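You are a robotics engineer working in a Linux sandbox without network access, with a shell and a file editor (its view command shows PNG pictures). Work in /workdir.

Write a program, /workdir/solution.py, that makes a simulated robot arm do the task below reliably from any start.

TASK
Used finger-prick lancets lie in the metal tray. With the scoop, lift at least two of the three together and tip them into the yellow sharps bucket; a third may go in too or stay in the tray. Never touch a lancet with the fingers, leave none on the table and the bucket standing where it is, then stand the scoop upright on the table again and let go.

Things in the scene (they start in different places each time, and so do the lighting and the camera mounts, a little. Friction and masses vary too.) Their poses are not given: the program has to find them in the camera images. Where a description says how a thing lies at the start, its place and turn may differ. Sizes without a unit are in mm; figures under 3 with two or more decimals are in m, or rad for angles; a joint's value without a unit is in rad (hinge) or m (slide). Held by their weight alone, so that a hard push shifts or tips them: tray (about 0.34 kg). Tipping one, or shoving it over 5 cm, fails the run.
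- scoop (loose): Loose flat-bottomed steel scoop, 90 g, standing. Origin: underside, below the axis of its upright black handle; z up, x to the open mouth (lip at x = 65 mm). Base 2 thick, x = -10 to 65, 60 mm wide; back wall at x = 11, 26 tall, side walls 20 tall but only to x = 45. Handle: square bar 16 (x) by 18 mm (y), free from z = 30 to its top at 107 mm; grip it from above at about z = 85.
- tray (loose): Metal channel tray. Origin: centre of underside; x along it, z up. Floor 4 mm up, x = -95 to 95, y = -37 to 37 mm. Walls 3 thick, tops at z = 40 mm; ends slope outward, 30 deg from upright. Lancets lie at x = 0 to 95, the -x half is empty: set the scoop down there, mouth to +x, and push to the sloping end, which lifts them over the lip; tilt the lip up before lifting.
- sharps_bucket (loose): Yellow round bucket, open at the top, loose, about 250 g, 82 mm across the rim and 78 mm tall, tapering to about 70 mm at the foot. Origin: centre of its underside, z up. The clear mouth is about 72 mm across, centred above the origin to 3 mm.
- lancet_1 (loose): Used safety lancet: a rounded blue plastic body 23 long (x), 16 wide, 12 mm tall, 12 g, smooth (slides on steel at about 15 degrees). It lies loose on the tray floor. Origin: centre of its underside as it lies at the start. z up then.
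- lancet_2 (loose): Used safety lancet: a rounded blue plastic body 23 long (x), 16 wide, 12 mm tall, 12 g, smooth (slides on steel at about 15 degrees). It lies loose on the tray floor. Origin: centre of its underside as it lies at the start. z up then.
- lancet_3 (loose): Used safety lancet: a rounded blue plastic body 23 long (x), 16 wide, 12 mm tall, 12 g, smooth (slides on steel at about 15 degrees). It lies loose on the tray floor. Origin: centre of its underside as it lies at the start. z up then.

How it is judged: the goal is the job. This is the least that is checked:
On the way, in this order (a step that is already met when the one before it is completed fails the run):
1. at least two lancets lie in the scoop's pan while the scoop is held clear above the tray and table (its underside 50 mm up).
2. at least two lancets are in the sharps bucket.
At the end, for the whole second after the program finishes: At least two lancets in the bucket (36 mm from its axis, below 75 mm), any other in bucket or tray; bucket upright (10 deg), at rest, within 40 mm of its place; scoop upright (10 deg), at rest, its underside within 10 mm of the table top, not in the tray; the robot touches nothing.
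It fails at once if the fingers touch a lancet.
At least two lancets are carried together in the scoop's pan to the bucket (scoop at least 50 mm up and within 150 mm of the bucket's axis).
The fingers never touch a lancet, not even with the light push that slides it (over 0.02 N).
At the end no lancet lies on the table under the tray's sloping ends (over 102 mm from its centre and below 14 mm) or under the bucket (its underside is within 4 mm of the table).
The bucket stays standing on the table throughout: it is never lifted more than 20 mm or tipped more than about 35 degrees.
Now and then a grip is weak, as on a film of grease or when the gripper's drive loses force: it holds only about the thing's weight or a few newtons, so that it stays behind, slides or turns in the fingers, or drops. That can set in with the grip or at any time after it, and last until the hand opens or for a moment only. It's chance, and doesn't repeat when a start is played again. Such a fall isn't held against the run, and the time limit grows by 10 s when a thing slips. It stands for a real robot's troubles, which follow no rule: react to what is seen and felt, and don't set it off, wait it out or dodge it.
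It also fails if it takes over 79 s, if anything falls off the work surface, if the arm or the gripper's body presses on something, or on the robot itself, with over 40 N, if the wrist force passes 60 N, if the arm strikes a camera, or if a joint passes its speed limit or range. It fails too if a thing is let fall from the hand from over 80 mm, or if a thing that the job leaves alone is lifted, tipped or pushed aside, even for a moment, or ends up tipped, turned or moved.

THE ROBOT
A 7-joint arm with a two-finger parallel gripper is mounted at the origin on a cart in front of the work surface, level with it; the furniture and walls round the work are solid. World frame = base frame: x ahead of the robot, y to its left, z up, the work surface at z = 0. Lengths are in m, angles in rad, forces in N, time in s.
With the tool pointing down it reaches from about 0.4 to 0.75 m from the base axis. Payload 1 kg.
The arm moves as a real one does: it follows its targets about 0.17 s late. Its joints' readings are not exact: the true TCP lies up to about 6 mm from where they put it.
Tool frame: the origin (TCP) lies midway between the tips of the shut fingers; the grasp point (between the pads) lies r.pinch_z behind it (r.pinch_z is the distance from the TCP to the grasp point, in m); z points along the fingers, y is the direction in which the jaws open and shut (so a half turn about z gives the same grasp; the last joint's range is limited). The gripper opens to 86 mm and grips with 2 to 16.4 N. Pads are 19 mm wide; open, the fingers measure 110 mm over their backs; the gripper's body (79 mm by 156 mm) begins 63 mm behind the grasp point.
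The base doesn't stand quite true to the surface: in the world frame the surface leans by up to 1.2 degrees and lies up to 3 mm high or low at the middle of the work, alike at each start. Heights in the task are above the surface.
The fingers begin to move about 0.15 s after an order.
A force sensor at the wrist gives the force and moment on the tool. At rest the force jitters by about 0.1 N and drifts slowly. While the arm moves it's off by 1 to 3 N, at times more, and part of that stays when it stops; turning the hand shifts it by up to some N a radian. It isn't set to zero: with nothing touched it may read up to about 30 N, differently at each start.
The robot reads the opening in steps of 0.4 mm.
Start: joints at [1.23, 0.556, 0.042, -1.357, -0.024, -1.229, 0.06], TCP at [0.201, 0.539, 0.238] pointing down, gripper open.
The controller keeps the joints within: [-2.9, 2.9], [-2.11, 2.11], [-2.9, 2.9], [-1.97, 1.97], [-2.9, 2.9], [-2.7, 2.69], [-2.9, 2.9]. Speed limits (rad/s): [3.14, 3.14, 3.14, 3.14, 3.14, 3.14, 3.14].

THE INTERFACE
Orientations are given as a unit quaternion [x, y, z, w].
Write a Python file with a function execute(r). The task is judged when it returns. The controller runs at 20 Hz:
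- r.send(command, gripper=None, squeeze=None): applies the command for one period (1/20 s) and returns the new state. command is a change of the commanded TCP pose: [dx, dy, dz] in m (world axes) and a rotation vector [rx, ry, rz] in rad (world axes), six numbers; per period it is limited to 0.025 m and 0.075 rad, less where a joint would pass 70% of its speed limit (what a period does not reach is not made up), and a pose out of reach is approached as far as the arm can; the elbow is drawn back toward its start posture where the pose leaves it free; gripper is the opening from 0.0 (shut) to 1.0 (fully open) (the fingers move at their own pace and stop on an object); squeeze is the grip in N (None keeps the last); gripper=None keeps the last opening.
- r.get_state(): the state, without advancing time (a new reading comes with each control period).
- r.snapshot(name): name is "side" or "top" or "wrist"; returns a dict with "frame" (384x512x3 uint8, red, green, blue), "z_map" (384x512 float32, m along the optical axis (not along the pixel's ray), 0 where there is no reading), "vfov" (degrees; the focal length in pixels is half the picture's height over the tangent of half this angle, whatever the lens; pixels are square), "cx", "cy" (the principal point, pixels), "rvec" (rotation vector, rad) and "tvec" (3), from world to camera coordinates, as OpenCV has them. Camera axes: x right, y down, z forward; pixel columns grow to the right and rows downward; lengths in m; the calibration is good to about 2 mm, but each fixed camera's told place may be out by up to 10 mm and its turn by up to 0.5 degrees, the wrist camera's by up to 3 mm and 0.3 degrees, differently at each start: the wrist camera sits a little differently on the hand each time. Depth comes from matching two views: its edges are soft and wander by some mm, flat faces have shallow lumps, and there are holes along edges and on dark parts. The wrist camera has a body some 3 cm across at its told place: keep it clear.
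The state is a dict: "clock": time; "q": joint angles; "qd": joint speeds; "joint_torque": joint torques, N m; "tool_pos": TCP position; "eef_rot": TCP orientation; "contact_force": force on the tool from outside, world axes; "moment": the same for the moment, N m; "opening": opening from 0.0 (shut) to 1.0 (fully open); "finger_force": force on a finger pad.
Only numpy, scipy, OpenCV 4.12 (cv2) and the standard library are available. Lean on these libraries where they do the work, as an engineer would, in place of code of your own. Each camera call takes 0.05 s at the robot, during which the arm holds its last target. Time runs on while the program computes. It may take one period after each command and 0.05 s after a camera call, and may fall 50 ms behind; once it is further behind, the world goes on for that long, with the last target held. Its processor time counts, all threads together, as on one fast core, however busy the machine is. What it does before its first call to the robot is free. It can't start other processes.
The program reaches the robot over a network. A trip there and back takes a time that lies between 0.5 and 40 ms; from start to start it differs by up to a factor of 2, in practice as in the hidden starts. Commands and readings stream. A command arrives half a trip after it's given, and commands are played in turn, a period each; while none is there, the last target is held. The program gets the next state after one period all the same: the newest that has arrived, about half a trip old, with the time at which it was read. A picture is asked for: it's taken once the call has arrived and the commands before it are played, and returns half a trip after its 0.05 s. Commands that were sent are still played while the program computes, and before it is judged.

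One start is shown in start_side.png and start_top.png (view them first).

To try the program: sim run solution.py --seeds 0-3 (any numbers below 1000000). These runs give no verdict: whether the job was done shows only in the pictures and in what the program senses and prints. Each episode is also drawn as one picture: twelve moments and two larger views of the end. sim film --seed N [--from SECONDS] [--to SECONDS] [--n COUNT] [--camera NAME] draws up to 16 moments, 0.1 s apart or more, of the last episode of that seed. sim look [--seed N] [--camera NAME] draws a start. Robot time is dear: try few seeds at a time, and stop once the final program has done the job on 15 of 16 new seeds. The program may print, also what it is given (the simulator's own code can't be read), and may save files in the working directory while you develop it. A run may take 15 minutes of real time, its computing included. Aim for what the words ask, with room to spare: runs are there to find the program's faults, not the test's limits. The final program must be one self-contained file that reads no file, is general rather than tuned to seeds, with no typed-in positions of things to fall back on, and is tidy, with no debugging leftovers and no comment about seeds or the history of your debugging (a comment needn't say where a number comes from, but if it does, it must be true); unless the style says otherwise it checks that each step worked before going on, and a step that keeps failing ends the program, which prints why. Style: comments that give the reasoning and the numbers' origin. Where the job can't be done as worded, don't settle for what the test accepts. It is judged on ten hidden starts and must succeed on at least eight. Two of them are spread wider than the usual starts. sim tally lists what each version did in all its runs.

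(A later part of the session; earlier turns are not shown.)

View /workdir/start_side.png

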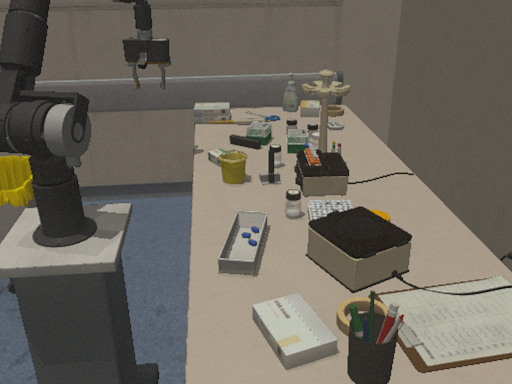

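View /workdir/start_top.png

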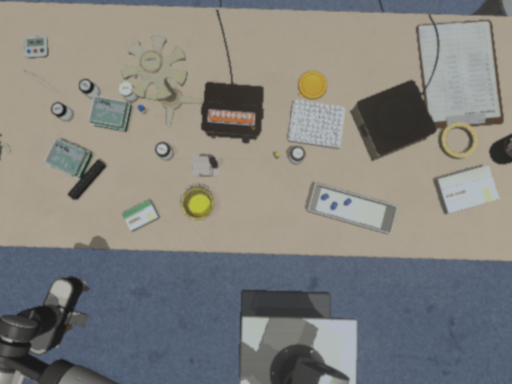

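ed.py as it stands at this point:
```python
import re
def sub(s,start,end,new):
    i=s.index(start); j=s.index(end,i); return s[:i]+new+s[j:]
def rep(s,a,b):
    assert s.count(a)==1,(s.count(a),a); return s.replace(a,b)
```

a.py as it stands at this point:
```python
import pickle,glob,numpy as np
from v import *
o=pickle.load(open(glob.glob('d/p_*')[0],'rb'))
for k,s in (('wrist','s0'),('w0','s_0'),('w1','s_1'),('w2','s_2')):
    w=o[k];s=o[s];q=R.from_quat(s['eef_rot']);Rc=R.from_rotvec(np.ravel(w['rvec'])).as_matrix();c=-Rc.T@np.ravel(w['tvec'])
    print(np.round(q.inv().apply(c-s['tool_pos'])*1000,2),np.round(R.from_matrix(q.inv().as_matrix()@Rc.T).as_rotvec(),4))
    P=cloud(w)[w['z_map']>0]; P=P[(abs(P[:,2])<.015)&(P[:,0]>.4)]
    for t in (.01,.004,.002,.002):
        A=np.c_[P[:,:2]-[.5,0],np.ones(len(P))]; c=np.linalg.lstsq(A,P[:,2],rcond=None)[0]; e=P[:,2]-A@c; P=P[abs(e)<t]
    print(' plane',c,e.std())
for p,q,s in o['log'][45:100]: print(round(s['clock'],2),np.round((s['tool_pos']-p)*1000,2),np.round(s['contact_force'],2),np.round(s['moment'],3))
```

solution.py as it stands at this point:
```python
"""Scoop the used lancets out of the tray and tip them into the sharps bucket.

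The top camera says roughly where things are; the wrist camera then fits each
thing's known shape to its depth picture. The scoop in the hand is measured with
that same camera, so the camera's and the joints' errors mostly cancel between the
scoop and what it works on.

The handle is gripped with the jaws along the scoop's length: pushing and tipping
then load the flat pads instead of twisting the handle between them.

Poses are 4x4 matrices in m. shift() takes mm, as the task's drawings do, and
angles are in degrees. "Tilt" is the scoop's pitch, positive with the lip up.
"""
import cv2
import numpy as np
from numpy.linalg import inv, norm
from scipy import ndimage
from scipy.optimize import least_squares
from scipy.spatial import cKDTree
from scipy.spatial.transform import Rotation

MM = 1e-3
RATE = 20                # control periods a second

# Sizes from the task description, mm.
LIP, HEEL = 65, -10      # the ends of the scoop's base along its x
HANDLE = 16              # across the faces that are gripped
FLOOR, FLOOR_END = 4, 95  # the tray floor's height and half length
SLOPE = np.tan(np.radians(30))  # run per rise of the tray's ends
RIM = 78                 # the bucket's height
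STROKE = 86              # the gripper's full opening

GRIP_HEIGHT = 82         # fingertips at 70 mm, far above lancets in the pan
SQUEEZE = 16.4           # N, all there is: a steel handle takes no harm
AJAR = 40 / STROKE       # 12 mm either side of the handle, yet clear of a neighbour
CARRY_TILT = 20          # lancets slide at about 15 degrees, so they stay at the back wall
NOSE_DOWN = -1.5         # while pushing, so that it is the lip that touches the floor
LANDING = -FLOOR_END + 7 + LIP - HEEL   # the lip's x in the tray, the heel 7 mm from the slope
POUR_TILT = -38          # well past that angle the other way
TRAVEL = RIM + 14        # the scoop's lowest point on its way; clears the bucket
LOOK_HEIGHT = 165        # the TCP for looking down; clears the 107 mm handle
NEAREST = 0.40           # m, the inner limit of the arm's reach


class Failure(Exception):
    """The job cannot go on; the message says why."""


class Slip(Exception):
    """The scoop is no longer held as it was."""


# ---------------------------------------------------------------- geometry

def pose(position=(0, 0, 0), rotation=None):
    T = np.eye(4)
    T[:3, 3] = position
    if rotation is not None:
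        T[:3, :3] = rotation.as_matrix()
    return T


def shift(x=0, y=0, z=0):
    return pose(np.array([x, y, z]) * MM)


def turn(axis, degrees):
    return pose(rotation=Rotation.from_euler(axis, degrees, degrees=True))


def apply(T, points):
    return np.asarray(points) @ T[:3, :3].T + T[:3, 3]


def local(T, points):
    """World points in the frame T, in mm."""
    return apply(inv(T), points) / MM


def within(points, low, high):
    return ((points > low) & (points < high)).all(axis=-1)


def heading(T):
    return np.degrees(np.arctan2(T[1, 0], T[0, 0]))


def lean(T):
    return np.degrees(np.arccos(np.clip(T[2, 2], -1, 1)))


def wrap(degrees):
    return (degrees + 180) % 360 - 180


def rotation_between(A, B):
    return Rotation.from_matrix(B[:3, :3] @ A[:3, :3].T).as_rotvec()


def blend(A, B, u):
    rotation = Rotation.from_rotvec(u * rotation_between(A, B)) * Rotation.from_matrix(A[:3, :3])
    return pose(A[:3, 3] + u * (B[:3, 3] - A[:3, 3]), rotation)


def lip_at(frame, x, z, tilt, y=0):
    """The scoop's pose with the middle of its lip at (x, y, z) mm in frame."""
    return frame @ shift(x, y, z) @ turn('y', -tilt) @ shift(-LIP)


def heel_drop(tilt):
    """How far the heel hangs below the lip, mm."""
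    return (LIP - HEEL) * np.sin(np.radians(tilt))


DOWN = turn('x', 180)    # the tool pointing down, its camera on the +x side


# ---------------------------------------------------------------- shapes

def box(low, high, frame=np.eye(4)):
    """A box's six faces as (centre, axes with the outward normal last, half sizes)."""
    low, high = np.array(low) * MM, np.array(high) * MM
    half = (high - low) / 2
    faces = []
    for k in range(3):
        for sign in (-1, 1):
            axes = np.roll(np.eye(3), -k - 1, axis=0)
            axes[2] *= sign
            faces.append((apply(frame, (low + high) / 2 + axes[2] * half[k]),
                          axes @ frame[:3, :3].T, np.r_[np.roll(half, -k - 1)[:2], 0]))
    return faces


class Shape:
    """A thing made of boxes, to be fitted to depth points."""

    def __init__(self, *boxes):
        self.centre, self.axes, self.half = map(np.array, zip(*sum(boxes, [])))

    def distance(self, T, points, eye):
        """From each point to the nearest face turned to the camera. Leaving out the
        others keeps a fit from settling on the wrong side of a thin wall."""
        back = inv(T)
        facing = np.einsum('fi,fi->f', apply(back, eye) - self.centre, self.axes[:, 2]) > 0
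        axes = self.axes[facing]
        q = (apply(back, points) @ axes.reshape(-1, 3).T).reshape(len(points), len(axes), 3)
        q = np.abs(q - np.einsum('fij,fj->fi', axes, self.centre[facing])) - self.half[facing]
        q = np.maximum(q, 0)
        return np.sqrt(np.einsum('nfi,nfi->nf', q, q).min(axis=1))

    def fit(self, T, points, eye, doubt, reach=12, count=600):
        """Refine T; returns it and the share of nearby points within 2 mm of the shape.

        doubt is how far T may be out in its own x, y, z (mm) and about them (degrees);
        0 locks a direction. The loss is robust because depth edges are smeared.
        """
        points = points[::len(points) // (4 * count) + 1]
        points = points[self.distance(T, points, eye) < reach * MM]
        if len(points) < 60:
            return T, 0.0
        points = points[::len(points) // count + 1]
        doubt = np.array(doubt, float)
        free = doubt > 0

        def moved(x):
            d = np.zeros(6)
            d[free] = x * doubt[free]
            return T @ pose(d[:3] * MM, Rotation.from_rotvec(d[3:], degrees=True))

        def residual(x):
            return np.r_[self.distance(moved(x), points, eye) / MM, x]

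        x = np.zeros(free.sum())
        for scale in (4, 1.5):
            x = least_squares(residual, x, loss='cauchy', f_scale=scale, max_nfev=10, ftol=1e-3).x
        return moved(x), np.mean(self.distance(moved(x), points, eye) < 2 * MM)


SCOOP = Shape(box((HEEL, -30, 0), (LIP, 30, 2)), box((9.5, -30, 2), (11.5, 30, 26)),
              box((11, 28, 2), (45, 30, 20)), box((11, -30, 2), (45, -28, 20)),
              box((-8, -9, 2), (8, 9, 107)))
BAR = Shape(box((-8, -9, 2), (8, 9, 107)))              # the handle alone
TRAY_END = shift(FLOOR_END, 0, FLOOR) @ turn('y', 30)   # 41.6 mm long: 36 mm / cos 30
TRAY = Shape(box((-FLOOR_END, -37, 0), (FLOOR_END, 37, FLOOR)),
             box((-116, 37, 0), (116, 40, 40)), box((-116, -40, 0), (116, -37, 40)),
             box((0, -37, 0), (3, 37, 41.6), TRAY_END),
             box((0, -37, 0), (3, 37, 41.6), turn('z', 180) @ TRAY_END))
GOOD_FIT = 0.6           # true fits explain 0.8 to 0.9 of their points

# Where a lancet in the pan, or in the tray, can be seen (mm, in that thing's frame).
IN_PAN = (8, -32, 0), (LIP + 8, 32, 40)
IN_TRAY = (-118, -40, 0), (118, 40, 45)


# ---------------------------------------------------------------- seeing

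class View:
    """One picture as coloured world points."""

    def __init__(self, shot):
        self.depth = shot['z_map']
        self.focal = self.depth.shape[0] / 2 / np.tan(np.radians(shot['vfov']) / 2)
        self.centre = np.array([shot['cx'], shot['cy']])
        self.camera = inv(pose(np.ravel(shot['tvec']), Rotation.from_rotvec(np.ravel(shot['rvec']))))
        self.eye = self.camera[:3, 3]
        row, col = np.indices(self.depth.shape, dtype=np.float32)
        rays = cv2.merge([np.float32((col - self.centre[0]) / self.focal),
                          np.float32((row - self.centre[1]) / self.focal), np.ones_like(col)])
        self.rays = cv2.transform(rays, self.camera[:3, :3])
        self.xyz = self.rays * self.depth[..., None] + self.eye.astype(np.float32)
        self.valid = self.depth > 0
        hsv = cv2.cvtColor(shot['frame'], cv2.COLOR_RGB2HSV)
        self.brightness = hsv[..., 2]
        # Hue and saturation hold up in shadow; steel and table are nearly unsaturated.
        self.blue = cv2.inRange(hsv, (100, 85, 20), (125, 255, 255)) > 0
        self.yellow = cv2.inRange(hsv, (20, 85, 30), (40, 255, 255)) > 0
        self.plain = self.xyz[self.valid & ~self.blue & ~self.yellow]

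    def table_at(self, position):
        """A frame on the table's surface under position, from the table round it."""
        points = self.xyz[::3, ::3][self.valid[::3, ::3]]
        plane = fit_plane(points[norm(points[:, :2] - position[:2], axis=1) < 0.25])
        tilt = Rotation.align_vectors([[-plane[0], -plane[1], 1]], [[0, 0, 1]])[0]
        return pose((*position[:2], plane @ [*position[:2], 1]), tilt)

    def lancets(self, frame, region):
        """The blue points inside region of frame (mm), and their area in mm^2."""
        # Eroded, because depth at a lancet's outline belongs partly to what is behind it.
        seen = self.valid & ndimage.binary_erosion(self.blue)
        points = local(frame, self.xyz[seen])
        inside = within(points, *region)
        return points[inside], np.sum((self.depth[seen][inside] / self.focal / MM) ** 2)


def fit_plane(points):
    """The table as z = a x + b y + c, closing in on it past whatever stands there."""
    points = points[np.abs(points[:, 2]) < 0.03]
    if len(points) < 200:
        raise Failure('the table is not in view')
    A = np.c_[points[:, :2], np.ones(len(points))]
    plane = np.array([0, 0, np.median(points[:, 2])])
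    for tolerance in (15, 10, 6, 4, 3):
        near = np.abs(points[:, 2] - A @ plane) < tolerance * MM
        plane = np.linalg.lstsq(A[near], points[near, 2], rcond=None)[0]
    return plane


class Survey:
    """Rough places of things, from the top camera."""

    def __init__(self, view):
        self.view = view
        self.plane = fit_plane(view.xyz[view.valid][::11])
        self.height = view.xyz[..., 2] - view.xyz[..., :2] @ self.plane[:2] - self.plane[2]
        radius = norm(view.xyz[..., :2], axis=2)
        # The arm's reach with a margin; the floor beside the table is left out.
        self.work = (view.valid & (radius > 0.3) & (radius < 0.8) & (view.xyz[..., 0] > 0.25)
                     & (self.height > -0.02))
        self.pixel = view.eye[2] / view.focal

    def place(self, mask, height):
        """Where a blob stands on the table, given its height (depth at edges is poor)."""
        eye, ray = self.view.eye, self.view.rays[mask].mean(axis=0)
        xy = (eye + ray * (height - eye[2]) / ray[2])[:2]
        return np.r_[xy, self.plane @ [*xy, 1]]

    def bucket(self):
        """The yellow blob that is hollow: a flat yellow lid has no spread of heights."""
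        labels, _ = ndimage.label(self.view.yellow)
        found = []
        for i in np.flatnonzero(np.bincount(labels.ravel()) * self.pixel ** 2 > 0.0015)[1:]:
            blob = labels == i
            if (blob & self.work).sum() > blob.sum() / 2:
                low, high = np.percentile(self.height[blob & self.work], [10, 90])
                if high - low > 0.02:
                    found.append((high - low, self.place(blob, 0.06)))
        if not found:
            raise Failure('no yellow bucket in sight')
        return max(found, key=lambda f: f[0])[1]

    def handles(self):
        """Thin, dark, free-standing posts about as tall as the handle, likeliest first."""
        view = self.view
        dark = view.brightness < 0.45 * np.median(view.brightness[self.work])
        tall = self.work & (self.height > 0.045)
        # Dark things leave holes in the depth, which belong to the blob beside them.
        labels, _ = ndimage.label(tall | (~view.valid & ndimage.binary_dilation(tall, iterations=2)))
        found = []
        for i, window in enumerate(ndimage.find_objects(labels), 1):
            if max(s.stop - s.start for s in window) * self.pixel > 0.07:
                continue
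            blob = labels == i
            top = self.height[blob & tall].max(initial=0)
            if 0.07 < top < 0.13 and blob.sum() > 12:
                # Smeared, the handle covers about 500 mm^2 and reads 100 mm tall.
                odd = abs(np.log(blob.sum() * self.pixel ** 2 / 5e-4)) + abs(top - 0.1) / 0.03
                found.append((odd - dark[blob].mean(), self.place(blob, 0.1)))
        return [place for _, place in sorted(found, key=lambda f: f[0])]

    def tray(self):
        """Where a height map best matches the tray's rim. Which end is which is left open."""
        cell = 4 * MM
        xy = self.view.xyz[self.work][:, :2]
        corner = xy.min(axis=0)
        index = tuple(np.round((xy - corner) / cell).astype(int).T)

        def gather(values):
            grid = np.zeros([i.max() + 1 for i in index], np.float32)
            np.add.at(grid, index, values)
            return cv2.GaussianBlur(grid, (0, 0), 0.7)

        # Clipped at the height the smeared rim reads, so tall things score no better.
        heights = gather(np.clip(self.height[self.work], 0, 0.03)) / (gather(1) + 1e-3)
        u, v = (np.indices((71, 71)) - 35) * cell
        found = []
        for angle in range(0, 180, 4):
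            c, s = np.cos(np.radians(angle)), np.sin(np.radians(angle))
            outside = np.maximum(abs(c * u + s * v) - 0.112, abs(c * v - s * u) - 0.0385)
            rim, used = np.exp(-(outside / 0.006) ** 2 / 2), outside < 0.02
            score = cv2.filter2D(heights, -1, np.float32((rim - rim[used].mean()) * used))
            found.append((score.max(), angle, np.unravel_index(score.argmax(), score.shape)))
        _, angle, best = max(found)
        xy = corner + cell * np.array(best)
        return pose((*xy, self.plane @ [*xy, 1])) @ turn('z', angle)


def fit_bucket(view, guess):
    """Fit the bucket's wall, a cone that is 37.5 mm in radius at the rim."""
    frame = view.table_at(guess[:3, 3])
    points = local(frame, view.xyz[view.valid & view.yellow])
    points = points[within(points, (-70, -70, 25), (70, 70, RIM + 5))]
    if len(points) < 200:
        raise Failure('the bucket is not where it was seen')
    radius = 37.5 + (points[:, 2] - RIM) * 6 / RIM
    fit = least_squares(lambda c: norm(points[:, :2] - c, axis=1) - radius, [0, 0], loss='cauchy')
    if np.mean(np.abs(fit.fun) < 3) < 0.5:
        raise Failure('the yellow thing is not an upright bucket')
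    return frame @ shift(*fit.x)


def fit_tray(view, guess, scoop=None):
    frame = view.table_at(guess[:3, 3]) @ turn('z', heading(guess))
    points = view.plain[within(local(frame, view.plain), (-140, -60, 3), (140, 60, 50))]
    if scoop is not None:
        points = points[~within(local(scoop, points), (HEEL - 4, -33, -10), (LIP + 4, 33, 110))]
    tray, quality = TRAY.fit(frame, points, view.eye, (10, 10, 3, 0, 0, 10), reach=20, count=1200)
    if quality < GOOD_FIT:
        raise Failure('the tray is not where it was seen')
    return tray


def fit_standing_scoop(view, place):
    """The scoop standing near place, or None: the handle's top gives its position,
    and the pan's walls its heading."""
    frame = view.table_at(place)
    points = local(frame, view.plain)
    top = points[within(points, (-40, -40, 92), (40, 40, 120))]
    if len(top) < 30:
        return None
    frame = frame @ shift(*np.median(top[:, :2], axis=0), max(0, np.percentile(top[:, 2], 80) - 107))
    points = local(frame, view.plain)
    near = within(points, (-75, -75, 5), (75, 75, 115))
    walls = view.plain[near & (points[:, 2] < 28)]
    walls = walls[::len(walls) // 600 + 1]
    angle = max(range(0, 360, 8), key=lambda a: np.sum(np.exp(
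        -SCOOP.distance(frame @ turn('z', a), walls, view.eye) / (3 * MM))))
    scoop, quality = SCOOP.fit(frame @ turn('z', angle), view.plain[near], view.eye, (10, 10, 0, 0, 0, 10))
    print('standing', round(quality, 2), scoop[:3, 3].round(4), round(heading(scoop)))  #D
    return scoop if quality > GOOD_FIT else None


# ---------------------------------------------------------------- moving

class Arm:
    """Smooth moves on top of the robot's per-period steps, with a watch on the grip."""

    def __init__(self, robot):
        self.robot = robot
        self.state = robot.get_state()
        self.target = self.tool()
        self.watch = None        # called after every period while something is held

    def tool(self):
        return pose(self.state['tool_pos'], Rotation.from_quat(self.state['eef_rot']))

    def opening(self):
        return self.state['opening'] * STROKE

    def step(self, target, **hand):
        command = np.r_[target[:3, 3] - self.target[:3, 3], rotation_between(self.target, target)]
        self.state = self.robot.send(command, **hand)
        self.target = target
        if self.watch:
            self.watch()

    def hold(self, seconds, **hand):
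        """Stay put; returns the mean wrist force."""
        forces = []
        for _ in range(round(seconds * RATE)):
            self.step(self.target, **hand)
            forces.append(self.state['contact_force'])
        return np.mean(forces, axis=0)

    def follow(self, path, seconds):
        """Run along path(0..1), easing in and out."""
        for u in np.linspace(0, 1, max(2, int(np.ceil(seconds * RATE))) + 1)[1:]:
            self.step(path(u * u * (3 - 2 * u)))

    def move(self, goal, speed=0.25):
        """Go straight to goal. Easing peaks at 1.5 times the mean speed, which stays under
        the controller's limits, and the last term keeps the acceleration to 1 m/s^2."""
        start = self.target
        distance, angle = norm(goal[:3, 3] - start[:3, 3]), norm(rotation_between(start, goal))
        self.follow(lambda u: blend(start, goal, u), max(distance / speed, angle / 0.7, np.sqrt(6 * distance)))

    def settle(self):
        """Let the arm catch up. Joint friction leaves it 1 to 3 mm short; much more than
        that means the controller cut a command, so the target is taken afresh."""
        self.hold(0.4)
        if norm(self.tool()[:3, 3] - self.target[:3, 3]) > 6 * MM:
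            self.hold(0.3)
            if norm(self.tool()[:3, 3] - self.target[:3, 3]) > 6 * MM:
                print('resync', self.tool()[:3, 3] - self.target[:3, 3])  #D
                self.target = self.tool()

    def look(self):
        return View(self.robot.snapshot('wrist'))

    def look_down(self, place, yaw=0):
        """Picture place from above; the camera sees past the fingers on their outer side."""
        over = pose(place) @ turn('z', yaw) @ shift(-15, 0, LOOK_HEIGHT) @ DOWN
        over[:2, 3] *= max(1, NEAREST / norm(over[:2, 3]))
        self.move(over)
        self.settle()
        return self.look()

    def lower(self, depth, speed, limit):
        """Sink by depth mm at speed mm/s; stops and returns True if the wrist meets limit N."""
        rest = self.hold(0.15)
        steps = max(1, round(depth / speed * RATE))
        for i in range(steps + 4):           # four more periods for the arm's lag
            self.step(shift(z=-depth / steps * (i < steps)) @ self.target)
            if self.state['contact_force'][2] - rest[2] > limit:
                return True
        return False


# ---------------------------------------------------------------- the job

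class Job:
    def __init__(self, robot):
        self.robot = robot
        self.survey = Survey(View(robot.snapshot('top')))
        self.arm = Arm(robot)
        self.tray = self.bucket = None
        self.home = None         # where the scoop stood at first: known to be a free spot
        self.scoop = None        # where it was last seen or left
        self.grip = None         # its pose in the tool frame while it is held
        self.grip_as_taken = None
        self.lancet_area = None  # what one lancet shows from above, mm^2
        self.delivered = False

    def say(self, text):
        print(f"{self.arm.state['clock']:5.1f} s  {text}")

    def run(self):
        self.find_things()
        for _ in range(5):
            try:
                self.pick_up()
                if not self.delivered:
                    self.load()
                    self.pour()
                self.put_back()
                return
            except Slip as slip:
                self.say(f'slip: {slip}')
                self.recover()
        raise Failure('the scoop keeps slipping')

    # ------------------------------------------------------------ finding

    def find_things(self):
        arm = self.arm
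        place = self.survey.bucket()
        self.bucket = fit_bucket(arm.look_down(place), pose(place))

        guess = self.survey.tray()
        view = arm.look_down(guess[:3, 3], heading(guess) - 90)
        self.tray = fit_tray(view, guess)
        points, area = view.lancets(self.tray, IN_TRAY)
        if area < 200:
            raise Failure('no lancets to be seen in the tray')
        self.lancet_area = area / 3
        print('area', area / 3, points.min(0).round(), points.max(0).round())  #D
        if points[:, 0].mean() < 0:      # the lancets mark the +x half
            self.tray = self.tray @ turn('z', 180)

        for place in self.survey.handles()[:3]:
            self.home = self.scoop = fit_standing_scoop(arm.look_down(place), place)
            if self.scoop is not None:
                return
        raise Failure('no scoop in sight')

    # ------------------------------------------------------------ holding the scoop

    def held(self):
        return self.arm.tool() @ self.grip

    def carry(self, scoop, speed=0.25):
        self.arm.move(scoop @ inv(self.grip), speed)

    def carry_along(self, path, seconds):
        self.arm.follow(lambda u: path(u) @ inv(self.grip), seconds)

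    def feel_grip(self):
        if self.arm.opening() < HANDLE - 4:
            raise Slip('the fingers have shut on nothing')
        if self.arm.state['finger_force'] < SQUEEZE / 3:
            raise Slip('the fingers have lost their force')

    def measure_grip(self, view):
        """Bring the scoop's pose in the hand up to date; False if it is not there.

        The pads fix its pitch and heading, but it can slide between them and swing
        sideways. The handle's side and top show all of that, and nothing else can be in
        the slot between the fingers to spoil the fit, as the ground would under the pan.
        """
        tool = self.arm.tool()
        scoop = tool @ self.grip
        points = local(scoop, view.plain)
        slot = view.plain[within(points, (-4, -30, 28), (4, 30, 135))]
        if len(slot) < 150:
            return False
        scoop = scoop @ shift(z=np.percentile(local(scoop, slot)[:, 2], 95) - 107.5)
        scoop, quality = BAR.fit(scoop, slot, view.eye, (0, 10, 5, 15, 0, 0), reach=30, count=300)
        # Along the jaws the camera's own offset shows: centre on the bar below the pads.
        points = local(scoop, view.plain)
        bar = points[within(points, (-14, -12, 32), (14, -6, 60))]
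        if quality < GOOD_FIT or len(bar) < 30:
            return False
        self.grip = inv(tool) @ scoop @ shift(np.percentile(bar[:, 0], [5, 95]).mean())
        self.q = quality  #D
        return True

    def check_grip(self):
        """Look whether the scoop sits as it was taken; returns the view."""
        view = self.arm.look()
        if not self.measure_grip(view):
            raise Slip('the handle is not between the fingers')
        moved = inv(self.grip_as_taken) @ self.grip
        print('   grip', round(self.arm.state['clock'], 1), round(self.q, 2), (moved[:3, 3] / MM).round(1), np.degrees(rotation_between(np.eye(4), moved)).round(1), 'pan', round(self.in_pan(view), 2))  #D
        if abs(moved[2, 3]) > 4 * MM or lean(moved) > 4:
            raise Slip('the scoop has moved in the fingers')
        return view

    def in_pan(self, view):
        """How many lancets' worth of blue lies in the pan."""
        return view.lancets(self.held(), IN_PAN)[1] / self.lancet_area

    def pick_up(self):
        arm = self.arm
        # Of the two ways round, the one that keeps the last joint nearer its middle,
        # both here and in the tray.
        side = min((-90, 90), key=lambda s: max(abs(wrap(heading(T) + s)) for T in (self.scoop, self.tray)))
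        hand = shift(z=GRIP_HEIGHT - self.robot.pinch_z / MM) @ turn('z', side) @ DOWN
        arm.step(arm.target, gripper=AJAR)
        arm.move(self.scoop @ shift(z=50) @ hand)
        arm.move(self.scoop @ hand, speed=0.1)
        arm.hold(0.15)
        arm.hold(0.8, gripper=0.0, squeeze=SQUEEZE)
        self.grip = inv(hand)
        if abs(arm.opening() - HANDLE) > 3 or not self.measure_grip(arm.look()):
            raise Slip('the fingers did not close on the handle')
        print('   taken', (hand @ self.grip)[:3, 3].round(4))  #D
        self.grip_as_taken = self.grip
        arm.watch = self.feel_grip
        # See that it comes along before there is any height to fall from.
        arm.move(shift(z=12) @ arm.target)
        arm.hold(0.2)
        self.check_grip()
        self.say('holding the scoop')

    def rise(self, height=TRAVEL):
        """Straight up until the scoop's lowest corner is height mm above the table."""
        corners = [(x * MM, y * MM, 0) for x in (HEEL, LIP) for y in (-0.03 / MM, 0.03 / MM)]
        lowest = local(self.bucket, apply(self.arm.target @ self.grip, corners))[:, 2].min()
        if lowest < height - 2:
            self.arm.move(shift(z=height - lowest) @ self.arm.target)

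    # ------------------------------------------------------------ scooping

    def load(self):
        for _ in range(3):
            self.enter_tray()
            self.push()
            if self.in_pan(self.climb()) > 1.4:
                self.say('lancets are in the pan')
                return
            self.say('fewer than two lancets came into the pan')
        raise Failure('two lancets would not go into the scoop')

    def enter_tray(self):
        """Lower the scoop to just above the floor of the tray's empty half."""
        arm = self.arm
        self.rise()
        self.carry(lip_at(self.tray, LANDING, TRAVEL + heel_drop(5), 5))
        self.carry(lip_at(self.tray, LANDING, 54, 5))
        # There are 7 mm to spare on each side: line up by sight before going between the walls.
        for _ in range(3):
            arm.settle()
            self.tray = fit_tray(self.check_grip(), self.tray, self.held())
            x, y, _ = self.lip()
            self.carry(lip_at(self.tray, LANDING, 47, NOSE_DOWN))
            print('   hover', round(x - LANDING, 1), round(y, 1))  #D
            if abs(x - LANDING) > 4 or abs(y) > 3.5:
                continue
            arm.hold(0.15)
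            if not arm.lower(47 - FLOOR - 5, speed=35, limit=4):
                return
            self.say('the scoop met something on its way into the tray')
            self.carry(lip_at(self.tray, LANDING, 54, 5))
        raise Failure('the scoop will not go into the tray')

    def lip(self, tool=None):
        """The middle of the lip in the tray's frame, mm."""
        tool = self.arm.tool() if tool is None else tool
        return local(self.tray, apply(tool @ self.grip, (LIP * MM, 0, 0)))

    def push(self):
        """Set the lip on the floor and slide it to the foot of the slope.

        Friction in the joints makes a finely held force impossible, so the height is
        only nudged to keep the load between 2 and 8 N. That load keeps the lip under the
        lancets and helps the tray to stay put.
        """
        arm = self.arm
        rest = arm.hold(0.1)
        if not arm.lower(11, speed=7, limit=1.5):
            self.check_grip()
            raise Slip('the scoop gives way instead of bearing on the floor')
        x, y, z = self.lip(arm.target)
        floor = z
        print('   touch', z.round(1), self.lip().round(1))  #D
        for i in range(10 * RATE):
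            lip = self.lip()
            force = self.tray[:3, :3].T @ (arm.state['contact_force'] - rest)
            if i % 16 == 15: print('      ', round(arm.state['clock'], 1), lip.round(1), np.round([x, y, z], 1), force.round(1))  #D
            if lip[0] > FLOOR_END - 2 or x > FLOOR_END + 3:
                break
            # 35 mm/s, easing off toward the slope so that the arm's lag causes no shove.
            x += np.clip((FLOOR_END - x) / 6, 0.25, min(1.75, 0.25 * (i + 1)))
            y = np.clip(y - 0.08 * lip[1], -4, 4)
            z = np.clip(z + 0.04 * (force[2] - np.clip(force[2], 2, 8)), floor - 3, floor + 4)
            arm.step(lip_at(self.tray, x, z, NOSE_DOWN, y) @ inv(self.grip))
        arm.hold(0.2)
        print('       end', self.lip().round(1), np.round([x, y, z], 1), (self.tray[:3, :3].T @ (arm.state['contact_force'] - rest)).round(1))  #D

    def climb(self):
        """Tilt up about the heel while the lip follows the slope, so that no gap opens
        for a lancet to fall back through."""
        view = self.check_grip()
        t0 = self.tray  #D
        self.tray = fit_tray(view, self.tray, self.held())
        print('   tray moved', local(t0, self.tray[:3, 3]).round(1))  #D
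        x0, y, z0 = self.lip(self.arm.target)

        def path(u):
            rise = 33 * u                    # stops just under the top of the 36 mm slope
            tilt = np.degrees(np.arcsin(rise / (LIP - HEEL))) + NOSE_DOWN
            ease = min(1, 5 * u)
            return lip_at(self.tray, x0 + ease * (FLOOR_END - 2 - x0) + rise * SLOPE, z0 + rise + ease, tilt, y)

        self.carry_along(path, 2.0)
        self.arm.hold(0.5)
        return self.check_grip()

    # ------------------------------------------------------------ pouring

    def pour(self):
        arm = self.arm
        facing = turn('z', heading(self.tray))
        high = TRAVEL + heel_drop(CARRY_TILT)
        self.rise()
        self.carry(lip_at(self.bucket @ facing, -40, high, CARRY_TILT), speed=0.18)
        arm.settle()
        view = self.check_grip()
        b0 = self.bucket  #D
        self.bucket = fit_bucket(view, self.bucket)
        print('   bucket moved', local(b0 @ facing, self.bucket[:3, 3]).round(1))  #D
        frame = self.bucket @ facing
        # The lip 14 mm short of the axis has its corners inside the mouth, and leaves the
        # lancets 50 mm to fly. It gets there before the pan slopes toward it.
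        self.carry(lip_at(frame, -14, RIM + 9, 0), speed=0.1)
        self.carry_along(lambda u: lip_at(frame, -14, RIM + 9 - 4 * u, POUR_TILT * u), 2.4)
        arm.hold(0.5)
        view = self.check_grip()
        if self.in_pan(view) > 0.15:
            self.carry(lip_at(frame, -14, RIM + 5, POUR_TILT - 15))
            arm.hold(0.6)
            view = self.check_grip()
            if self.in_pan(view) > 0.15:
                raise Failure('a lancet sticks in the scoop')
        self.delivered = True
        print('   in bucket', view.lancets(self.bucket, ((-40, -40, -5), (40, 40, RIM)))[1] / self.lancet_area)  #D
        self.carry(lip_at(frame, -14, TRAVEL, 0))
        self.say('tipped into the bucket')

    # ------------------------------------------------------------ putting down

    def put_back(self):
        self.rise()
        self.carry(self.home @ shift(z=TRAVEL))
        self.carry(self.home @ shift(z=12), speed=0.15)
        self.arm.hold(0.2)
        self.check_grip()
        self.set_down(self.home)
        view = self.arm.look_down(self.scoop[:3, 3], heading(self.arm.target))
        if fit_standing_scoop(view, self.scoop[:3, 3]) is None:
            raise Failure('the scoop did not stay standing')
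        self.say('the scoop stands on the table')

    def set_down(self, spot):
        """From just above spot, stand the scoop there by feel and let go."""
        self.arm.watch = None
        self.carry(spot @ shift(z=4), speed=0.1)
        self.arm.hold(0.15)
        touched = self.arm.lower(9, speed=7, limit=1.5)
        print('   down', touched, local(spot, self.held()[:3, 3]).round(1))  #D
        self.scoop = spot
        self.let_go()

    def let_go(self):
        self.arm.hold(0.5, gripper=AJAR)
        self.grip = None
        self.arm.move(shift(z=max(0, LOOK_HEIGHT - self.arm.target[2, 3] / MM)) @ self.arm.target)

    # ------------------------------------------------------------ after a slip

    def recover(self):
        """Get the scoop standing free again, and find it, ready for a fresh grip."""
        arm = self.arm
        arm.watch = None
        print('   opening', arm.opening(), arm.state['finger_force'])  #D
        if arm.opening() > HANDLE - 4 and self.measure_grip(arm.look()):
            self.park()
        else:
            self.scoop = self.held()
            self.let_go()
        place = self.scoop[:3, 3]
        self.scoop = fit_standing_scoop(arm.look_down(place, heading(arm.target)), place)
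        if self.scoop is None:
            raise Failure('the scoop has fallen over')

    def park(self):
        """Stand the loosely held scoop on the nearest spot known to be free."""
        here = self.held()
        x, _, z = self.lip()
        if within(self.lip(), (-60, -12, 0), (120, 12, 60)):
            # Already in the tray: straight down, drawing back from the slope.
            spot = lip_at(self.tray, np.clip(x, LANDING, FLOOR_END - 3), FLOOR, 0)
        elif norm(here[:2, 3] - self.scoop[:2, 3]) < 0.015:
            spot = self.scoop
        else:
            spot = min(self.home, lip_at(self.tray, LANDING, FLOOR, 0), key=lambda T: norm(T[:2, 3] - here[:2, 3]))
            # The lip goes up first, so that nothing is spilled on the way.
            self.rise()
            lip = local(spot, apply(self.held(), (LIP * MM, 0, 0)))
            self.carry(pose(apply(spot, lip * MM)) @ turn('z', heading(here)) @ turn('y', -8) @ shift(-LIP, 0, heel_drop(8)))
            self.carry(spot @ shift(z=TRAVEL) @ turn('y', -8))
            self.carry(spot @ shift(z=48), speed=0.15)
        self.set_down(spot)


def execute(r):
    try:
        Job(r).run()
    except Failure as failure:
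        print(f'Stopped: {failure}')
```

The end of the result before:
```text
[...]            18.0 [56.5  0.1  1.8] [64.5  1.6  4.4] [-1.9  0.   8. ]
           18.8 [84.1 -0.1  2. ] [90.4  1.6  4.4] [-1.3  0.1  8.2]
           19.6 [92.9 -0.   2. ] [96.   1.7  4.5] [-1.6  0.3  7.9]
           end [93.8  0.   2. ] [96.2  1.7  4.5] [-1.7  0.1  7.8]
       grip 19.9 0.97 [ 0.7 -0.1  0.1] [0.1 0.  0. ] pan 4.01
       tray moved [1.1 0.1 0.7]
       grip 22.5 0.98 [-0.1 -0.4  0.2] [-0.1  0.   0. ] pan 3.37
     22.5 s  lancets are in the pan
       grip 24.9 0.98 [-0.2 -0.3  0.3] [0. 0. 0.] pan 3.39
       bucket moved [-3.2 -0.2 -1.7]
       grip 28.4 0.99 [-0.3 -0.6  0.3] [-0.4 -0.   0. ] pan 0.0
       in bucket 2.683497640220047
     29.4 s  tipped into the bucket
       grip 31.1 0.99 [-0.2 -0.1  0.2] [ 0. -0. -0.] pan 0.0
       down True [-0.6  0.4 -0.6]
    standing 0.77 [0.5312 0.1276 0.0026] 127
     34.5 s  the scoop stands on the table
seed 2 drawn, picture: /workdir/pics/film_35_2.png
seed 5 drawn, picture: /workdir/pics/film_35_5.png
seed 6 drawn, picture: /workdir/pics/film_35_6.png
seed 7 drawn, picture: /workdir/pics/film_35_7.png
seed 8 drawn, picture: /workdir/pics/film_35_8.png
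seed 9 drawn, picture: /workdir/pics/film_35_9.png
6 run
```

```bash
cd /workdir; cat > e2.py <<'E'
from ed import *
s=open('solution.py').read()
s=rep(s,"self.plain = self.xyz[self.valid & ~self.blue & ~self.yellow]","plain = self.valid & ~self.blue & ~self.yellow\n        self.plain, self.plain_brightness = self.xyz[plain], self.brightness[plain]")
s=sub(s,"def fit_standing_scoop","# ---------------------------------------------------------------- moving",'''def loose_points(view, table, tray, bucket, radius):
    """Points within radius mm of table's origin that are neither table, tray nor bucket,
    and which of them are as dark as the handle."""
    points = local(table, view.plain)
    near = (norm(points[:, :2], axis=1) < radius) & (points[:, 2] > 4) & (points[:, 2] < 145)
    points, brightness = view.plain[near], view.plain_brightness[near]
    t, b = np.abs(local(tray, points)), local(bucket, points)
    # Generous margins, for depth is smeared from a wall's top to the ground behind it.
    shell = (t[:, 2] < 8) | (t[:, 1] > 32) | (t[:, 0] > FLOOR_END - 4 + (t[:, 2] - FLOOR) * SLOPE)
    keep = ~(shell & within(t, -1, (126, 48, 44)))
    keep &= ~((np.abs(norm(b[:, :2], axis=1) - 42) < 10) & (b[:, 2] < RIM + 3))
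    return points[keep], brightness[keep] < 0.42 * np.percentile(view.brightness, 70)


def clusters(points, cell=5 * MM):
    """Split points into groups that touch one another."""
    if not len(points):
        return []
    index = tuple(((points - points.min(axis=0)) / cell).astype(int).T)
    grid = np.zeros([i.max() + 1 for i in index], int)
    np.add.at(grid, index, 1)
    labels, count = ndimage.label(grid > 2, np.ones((3, 3, 3)))
    return [points[labels[index] == i] for i in range(1, count + 1)]


def handle_guesses(bar, eye):
    """Poses of a scoop whose handle would be the dark cluster bar: upright under its top,
    or along its long axis either way, each at every 15 degrees about the handle."""
    crown = bar[bar[:, 2] > np.percentile(bar[:, 2], 95) - 4 * MM]
    ends = [(np.median(crown, axis=0), np.array([0, 0, 1.0]))]
    middle = bar.mean(axis=0)
    axis = np.linalg.svd(bar - middle, full_matrices=False)[2][0]
    away = np.cross(axis, np.cross(middle - eye, axis))
    middle = middle + 6 * MM * away / norm(away)        # only the near side is seen
    ends += [(middle + a * np.percentile((bar - middle) @ a, 98), a) for a in (axis, -axis)]
    return [[pose(top, Rotation.align_vectors([a], [[0, 0, 1]])[0]) @ turn('z', spin) @ shift(z=-107)
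             for spin in range(0, 360, 15)] for top, a in ends]


def find_scoop(view, place, tray, bucket, radius=120):
    """The scoop near place, however it lies, or None."""
    table = view.table_at(place)
    points, dark = loose_points(view, table, tray, bucket, radius)
    best, most = None, 0
    for bar in sorted(clusters(points[dark]), key=len)[-4:]:
        if len(bar) < 100 or norm(np.ptp(bar, axis=0)) > 0.135:
            continue
        near = norm(points - bar.mean(axis=0), axis=1) < 0.11
        steel = points[near & ~dark]
        steel = steel[::len(steel) // 400 + 1]
        sample = np.vstack([steel, bar[::len(bar) // 200 + 1]])
        for guesses in handle_guesses(bar, view.eye):
            guess = max(guesses, key=lambda T: np.exp(-SCOOP.distance(T, steel, view.eye) / (4 * MM)).sum())
            scoop, quality = SCOOP.fit(guess, sample, view.eye, (10,) * 6, reach=15)
            # A vial's cap can pass for a piece of handle, but it has no pan and no bar below it.
            pan = np.sum(SCOOP.distance(scoop, points[near & ~dark], view.eye) < 2 * MM)
            handle = np.mean(BAR.distance(scoop, bar, view.eye) < 3 * MM)
            print('      hyp', len(bar), round(quality, 2), pan, round(handle, 2), round(lean(scoop)), local(table, scoop[:3, 3]).round(1), round(heading(scoop)))  #D
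            if quality > GOOD_FIT and handle > 0.7 and pan > 60 and pan * handle > most:
                best, most = scoop, pan * handle
    if best is None or lean(inv(table) @ best) > 4 or local(table, best[:3, 3])[2] > FLOOR + 4:
        return best
    # Standing flat: the table gives its lean better than its own small faces do.
    flat = table @ shift(*local(table, best[:3, 3])) @ turn('z', heading(inv(table) @ best))
    return SCOOP.fit(flat, points, view.eye, (5, 5, 2, 0, 0, 5), reach=8)[0]


''')
s=rep(s,"fit_standing_scoop(arm.look_down(place), place)","find_scoop(arm.look_down(place), place, self.tray, self.bucket, radius=90)")
s=rep(s,"        if fit_standing_scoop(view, self.scoop[:3, 3]) is None:","        scoop = find_scoop(view, self.scoop[:3, 3], self.tray, self.bucket, radius=90)\n        if scoop is None or lean(scoop) > 6:")
s=rep(s,"""        self.scoop = fit_standing_scoop(arm.look_down(place, heading(arm.target)), place)
        if self.scoop is None:""","""        self.scoop = find_scoop(arm.look_down(place, heading(arm.target)), place, self.tray, self.bucket)
        if self.scoop is None or lean(self.scoop) > 35:""")
s=rep(s,"            if self.scoop is not None:\n","            if self.scoop is not None and lean(self.scoop) < 6:\n")
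s=rep(s,"from scipy.spatial import cKDTree\n","")
open('solution.py','w').write(s)
E
python3 e2.py; cat > an2.py <<'E'
import pickle,sys,time,glob
from solution import *
def draw(v,T,shape,im,s=1):
    for c,a,h in zip(shape.centre,shape.axes,shape.half):
        Q=apply(inv(v.camera)@T,[c+a[0]*h[0]*i+a[1]*h[1]*j for i,j in ((1,1),(1,-1),(-1,-1),(-1,1))]); p=Q[:,:2]/Q[:,2:]*v.focal+v.centre
        cv2.polylines(im,[np.int32((p+.5)*s)],True,(0,0,255),1)
def setup(shots):
    sv=Survey(View(shots[0][2])); B=fit_bucket(View(shots[1][2]),pose(sv.bucket())); T=fit_tray(View(shots[2][2]),sv.tray()); return sv,B,T
if __name__=='__main__':
  I=[]
  for f in sys.argv[1:]:
    log,shots=pickle.load(open(f,'rb')); sv,B,T=setup(shots)
    for k in (3,-1):
        n,s,x=shots[k]; v=View(x); t=time.time(); S=find_scoop(v,s['tool_pos'],T,B); print(f,k,round(time.time()-t,2),None if S is None else (S[:3,3].round(4),round(heading(S),1),round(lean(S),1)))
        im=np.ascontiguousarray(x['frame'][...,::-1])
        if S is not None: draw(v,S,SCOOP,im)
        I.append(im[40:300,80:430])
  while len(I)%4: I.append(I[0]*0)
  cv2.imwrite('m.png',np.vstack([np.hstack(I[i:i+4]) for i in range(0,len(I),4)]))
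E
OMP_NUM_THREADS=1 python3 an2.py d/r_0f1e* d/r_10* d/r_06979*
```

View /workdir/m.png

```text
      hyp 434 0.83 566 0.99 1 [20.7  1.  -0.6] 77
      hyp 434 0.84 564 0.99 2 [20.8  1.  -0.6] 77
      hyp 434 0.6 124 0.78 175 [ 18.7  -3.6 119.3] -103
d/r_0f1ee9cf.pk 3 0.07 (array([0.4383, 0.1067, 0.002 ]), np.float64(77.2), np.float64(1.1))
      hyp 452 0.76 484 0.96 2 [14.8 -2.6 -0.2] 77
      hyp 452 0.74 434 0.95 3 [17.6 -4.6 -0. ] 83
      hyp 452 0.58 55 0.65 175 [ 15.5   5.2 122.6] -101
d/r_0f1ee9cf.pk -1 0.07 (array([0.4393, 0.1062, 0.002 ]), np.float64(77.3), np.float64(1.1))
      hyp 586 0.85 573 0.98 1 [ 7.  -3.9  0.3] 36
      hyp 586 0.7 98 0.71 172 [  5.  -12.  119.2] 92
      hyp 586 0.86 576 0.98 1 [ 7.1 -4.   0.3] 36
d/r_0f1eeaf1.pk 3 0.08 (array([ 0.3716,  0.2001, -0.0031]), np.float64(36.3), np.float64(1.2))
      hyp 509 0.75 450 0.97 2 [  8.5 -10.3   0.7] 36
      hyp 509 0.74 429 0.97 2 [  8.6 -10.3   0.6] 36
      hyp 509 0.73 133 0.98 175 [  6.  -13.1 107.4] 113
d/r_0f1eeaf1.pk -1 0.09 (array([ 0.3734,  0.2007, -0.0031]), np.float64(36.3), np.float64(1.1))
      hyp 112 0.73 13 0.94 6 [-17.4  20.5 -90.4] -154
      hyp 112 0.71 45 0.91 86 [-60.7 103.7   2. ] 141
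      hyp 112 0.47 40 0.73 104 [ 18.  -61.1  23.4] -168
      hyp 321 0.77 433 0.98 3 [ 77.1  86.  -35.2] -168
      hyp 321 0.61 116 0.95 85 [150.6  43.3  52.5] -125
      hyp 321 0.7 124 0.99 93 [  3.8 150.5  68.7] -129
      hyp 583 0.72 188 0.86 1 [18.7 -1.5 -0.5] 111
      hyp 583 0.55 91 0.83 12 [26.5 13.   1. ] 142
      hyp 583 0.74 57 0.84 173 [ 19.2  -6.9 106.7] 96
d/r_0f1eee23.pk 3 0.18 (array([ 0.5984,  0.3753, -0.0324]), np.float64(-168.0), np.float64(1.0))
      hyp 130 0.5 10 0.72 12 [-29.9  38.8 -84.4] -150
      hyp 130 0.51 52 0.75 86 [  2.9 120.6   2.2] -6
      hyp 130 0.46 67 0.72 90 [-27.3 -60.6   7.9] 165
      hyp 584 0.71 254 0.91 3 [15.4 -2.8  4.4] 81
      hyp 584 0.67 176 0.93 6 [21.3  2.4  4.2] 55
      hyp 584 0.76 70 0.93 177 [ 16.8  -5.  110.9] -111
d/r_0f1eee23.pk -1 0.13 (array([ 0.4711, -0.152 ,  0.0057]), np.float64(81.4), np.float64(1.1))
      hyp 486 0.84 389 0.97 0 [16.5 -2.1 -1.3] 75
      hyp 486 0.86 396 0.97 1 [17.6 -2.9 -1.3] 77
      hyp 486 0.6 34 0.72 175 [ 15.8  -9.2 131.5] -101
      hyp 542 0.54 782 0.59 8 [ 79.7 -63.  -33.9] 133
      hyp 542 0.69 660 0.85 90 [147.  -37.7  61.1] 120
      hyp 542 0.77 714 0.96 90 [   3.1 -133.8   64.1] 130
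d/r_1030ea5b.pk 3 0.12 (array([ 0.5251, -0.0309,  0.0682]), np.float64(129.5), np.float64(89.9))
      hyp 551 0.44 691 0.5 8 [ 72.7 -61.7 -33.8] 142
      hyp 551 0.67 727 0.76 91 [143.9 -30.7  62.5] 124
      hyp 551 0.74 789 0.88 89 [   2.1 -137.8   62.5] -24
      hyp 625 0.83 316 0.96 3 [15.6 -1.9 -1. ] 78
      hyp 625 0.83 310 0.97 2 [15.6 -3.5 -1.1] 79
      hyp 625 0.86 86 0.96 177 [ 13.6  -3.9 106.2] -116
d/r_1030ea5b.pk -1 0.12 (array([ 0.5283, -0.0357,  0.0667]), np.float64(-23.7), np.float64(89.0))
      hyp 272 0.92 37 0.99 5 [124.8  11.5 -55.4] -97
      hyp 272 0.79 78 0.93 90 [106.8 -71.3  42.6] 171
      hyp 272 0.8 2 0.93 100 [126.4 111.7  57.9] 176
      hyp 691 0.75 430 0.97 2 [  6.2 -10.9  -0.2] 127
      hyp 691 0.76 430 0.97 2 [  6.3 -10.8  -0.2] 127
      hyp 691 0.65 52 0.78 175 [  1.9  -7.  140.7] -62
d/r_1072118b.pk 3 0.12 (array([0.5303, 0.1284, 0.0023]), np.float64(127.2), np.float64(1.4))
      hyp 287 0.81 417 0.95 3 [ 76.7 -89.2 -35.6] 93
      hyp 287 0.88 429 0.98 11 [ 91.  -84.4 -34.3] 121
      hyp 287 0.85 376 0.96 173 [  76.8 -103.   124.5] 128
      hyp 556 0.79 467 0.98 2 [10.   9.  -0.4] 127
      hyp 556 0.78 455 0.96 2 [12.1  8.2 -0.4] 129
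      hyp 556 0.61 58 0.73 174 [  5.3  13.4 142.1] -133
d/r_1072118b.pk -1 0.13 (array([0.5309, 0.1281, 0.0022]), np.float64(127.5), np.float64(1.4))
      hyp 402 0.81 555 0.97 2 [31.2 -1.9  0.1] 57
      hyp 402 0.84 550 0.97 2 [31.4 -2.   0.1] 57
      hyp 402 0.56 4 0.72 145 [-11.2   4.  161.2] 69
d/r_069791b9.pk 3 0.07 (array([ 0.4775,  0.2188, -0.0027]), np.float64(56.8), np.float64(1.1))
      hyp 518 0.81 393 0.98 3 [11.2 -7.5 -0.1] 58
      hyp 518 0.8 396 0.97 3 [12.2 -7.   0.4] 59
      hyp 518 0.53 50 0.73 174 [  6.9 -15.1 130.6] 140
d/r_069791b9.pk -1 0.07 (array([ 0.4791,  0.219 , -0.0029]), np.float64(57.6), np.float64(1.2))
```

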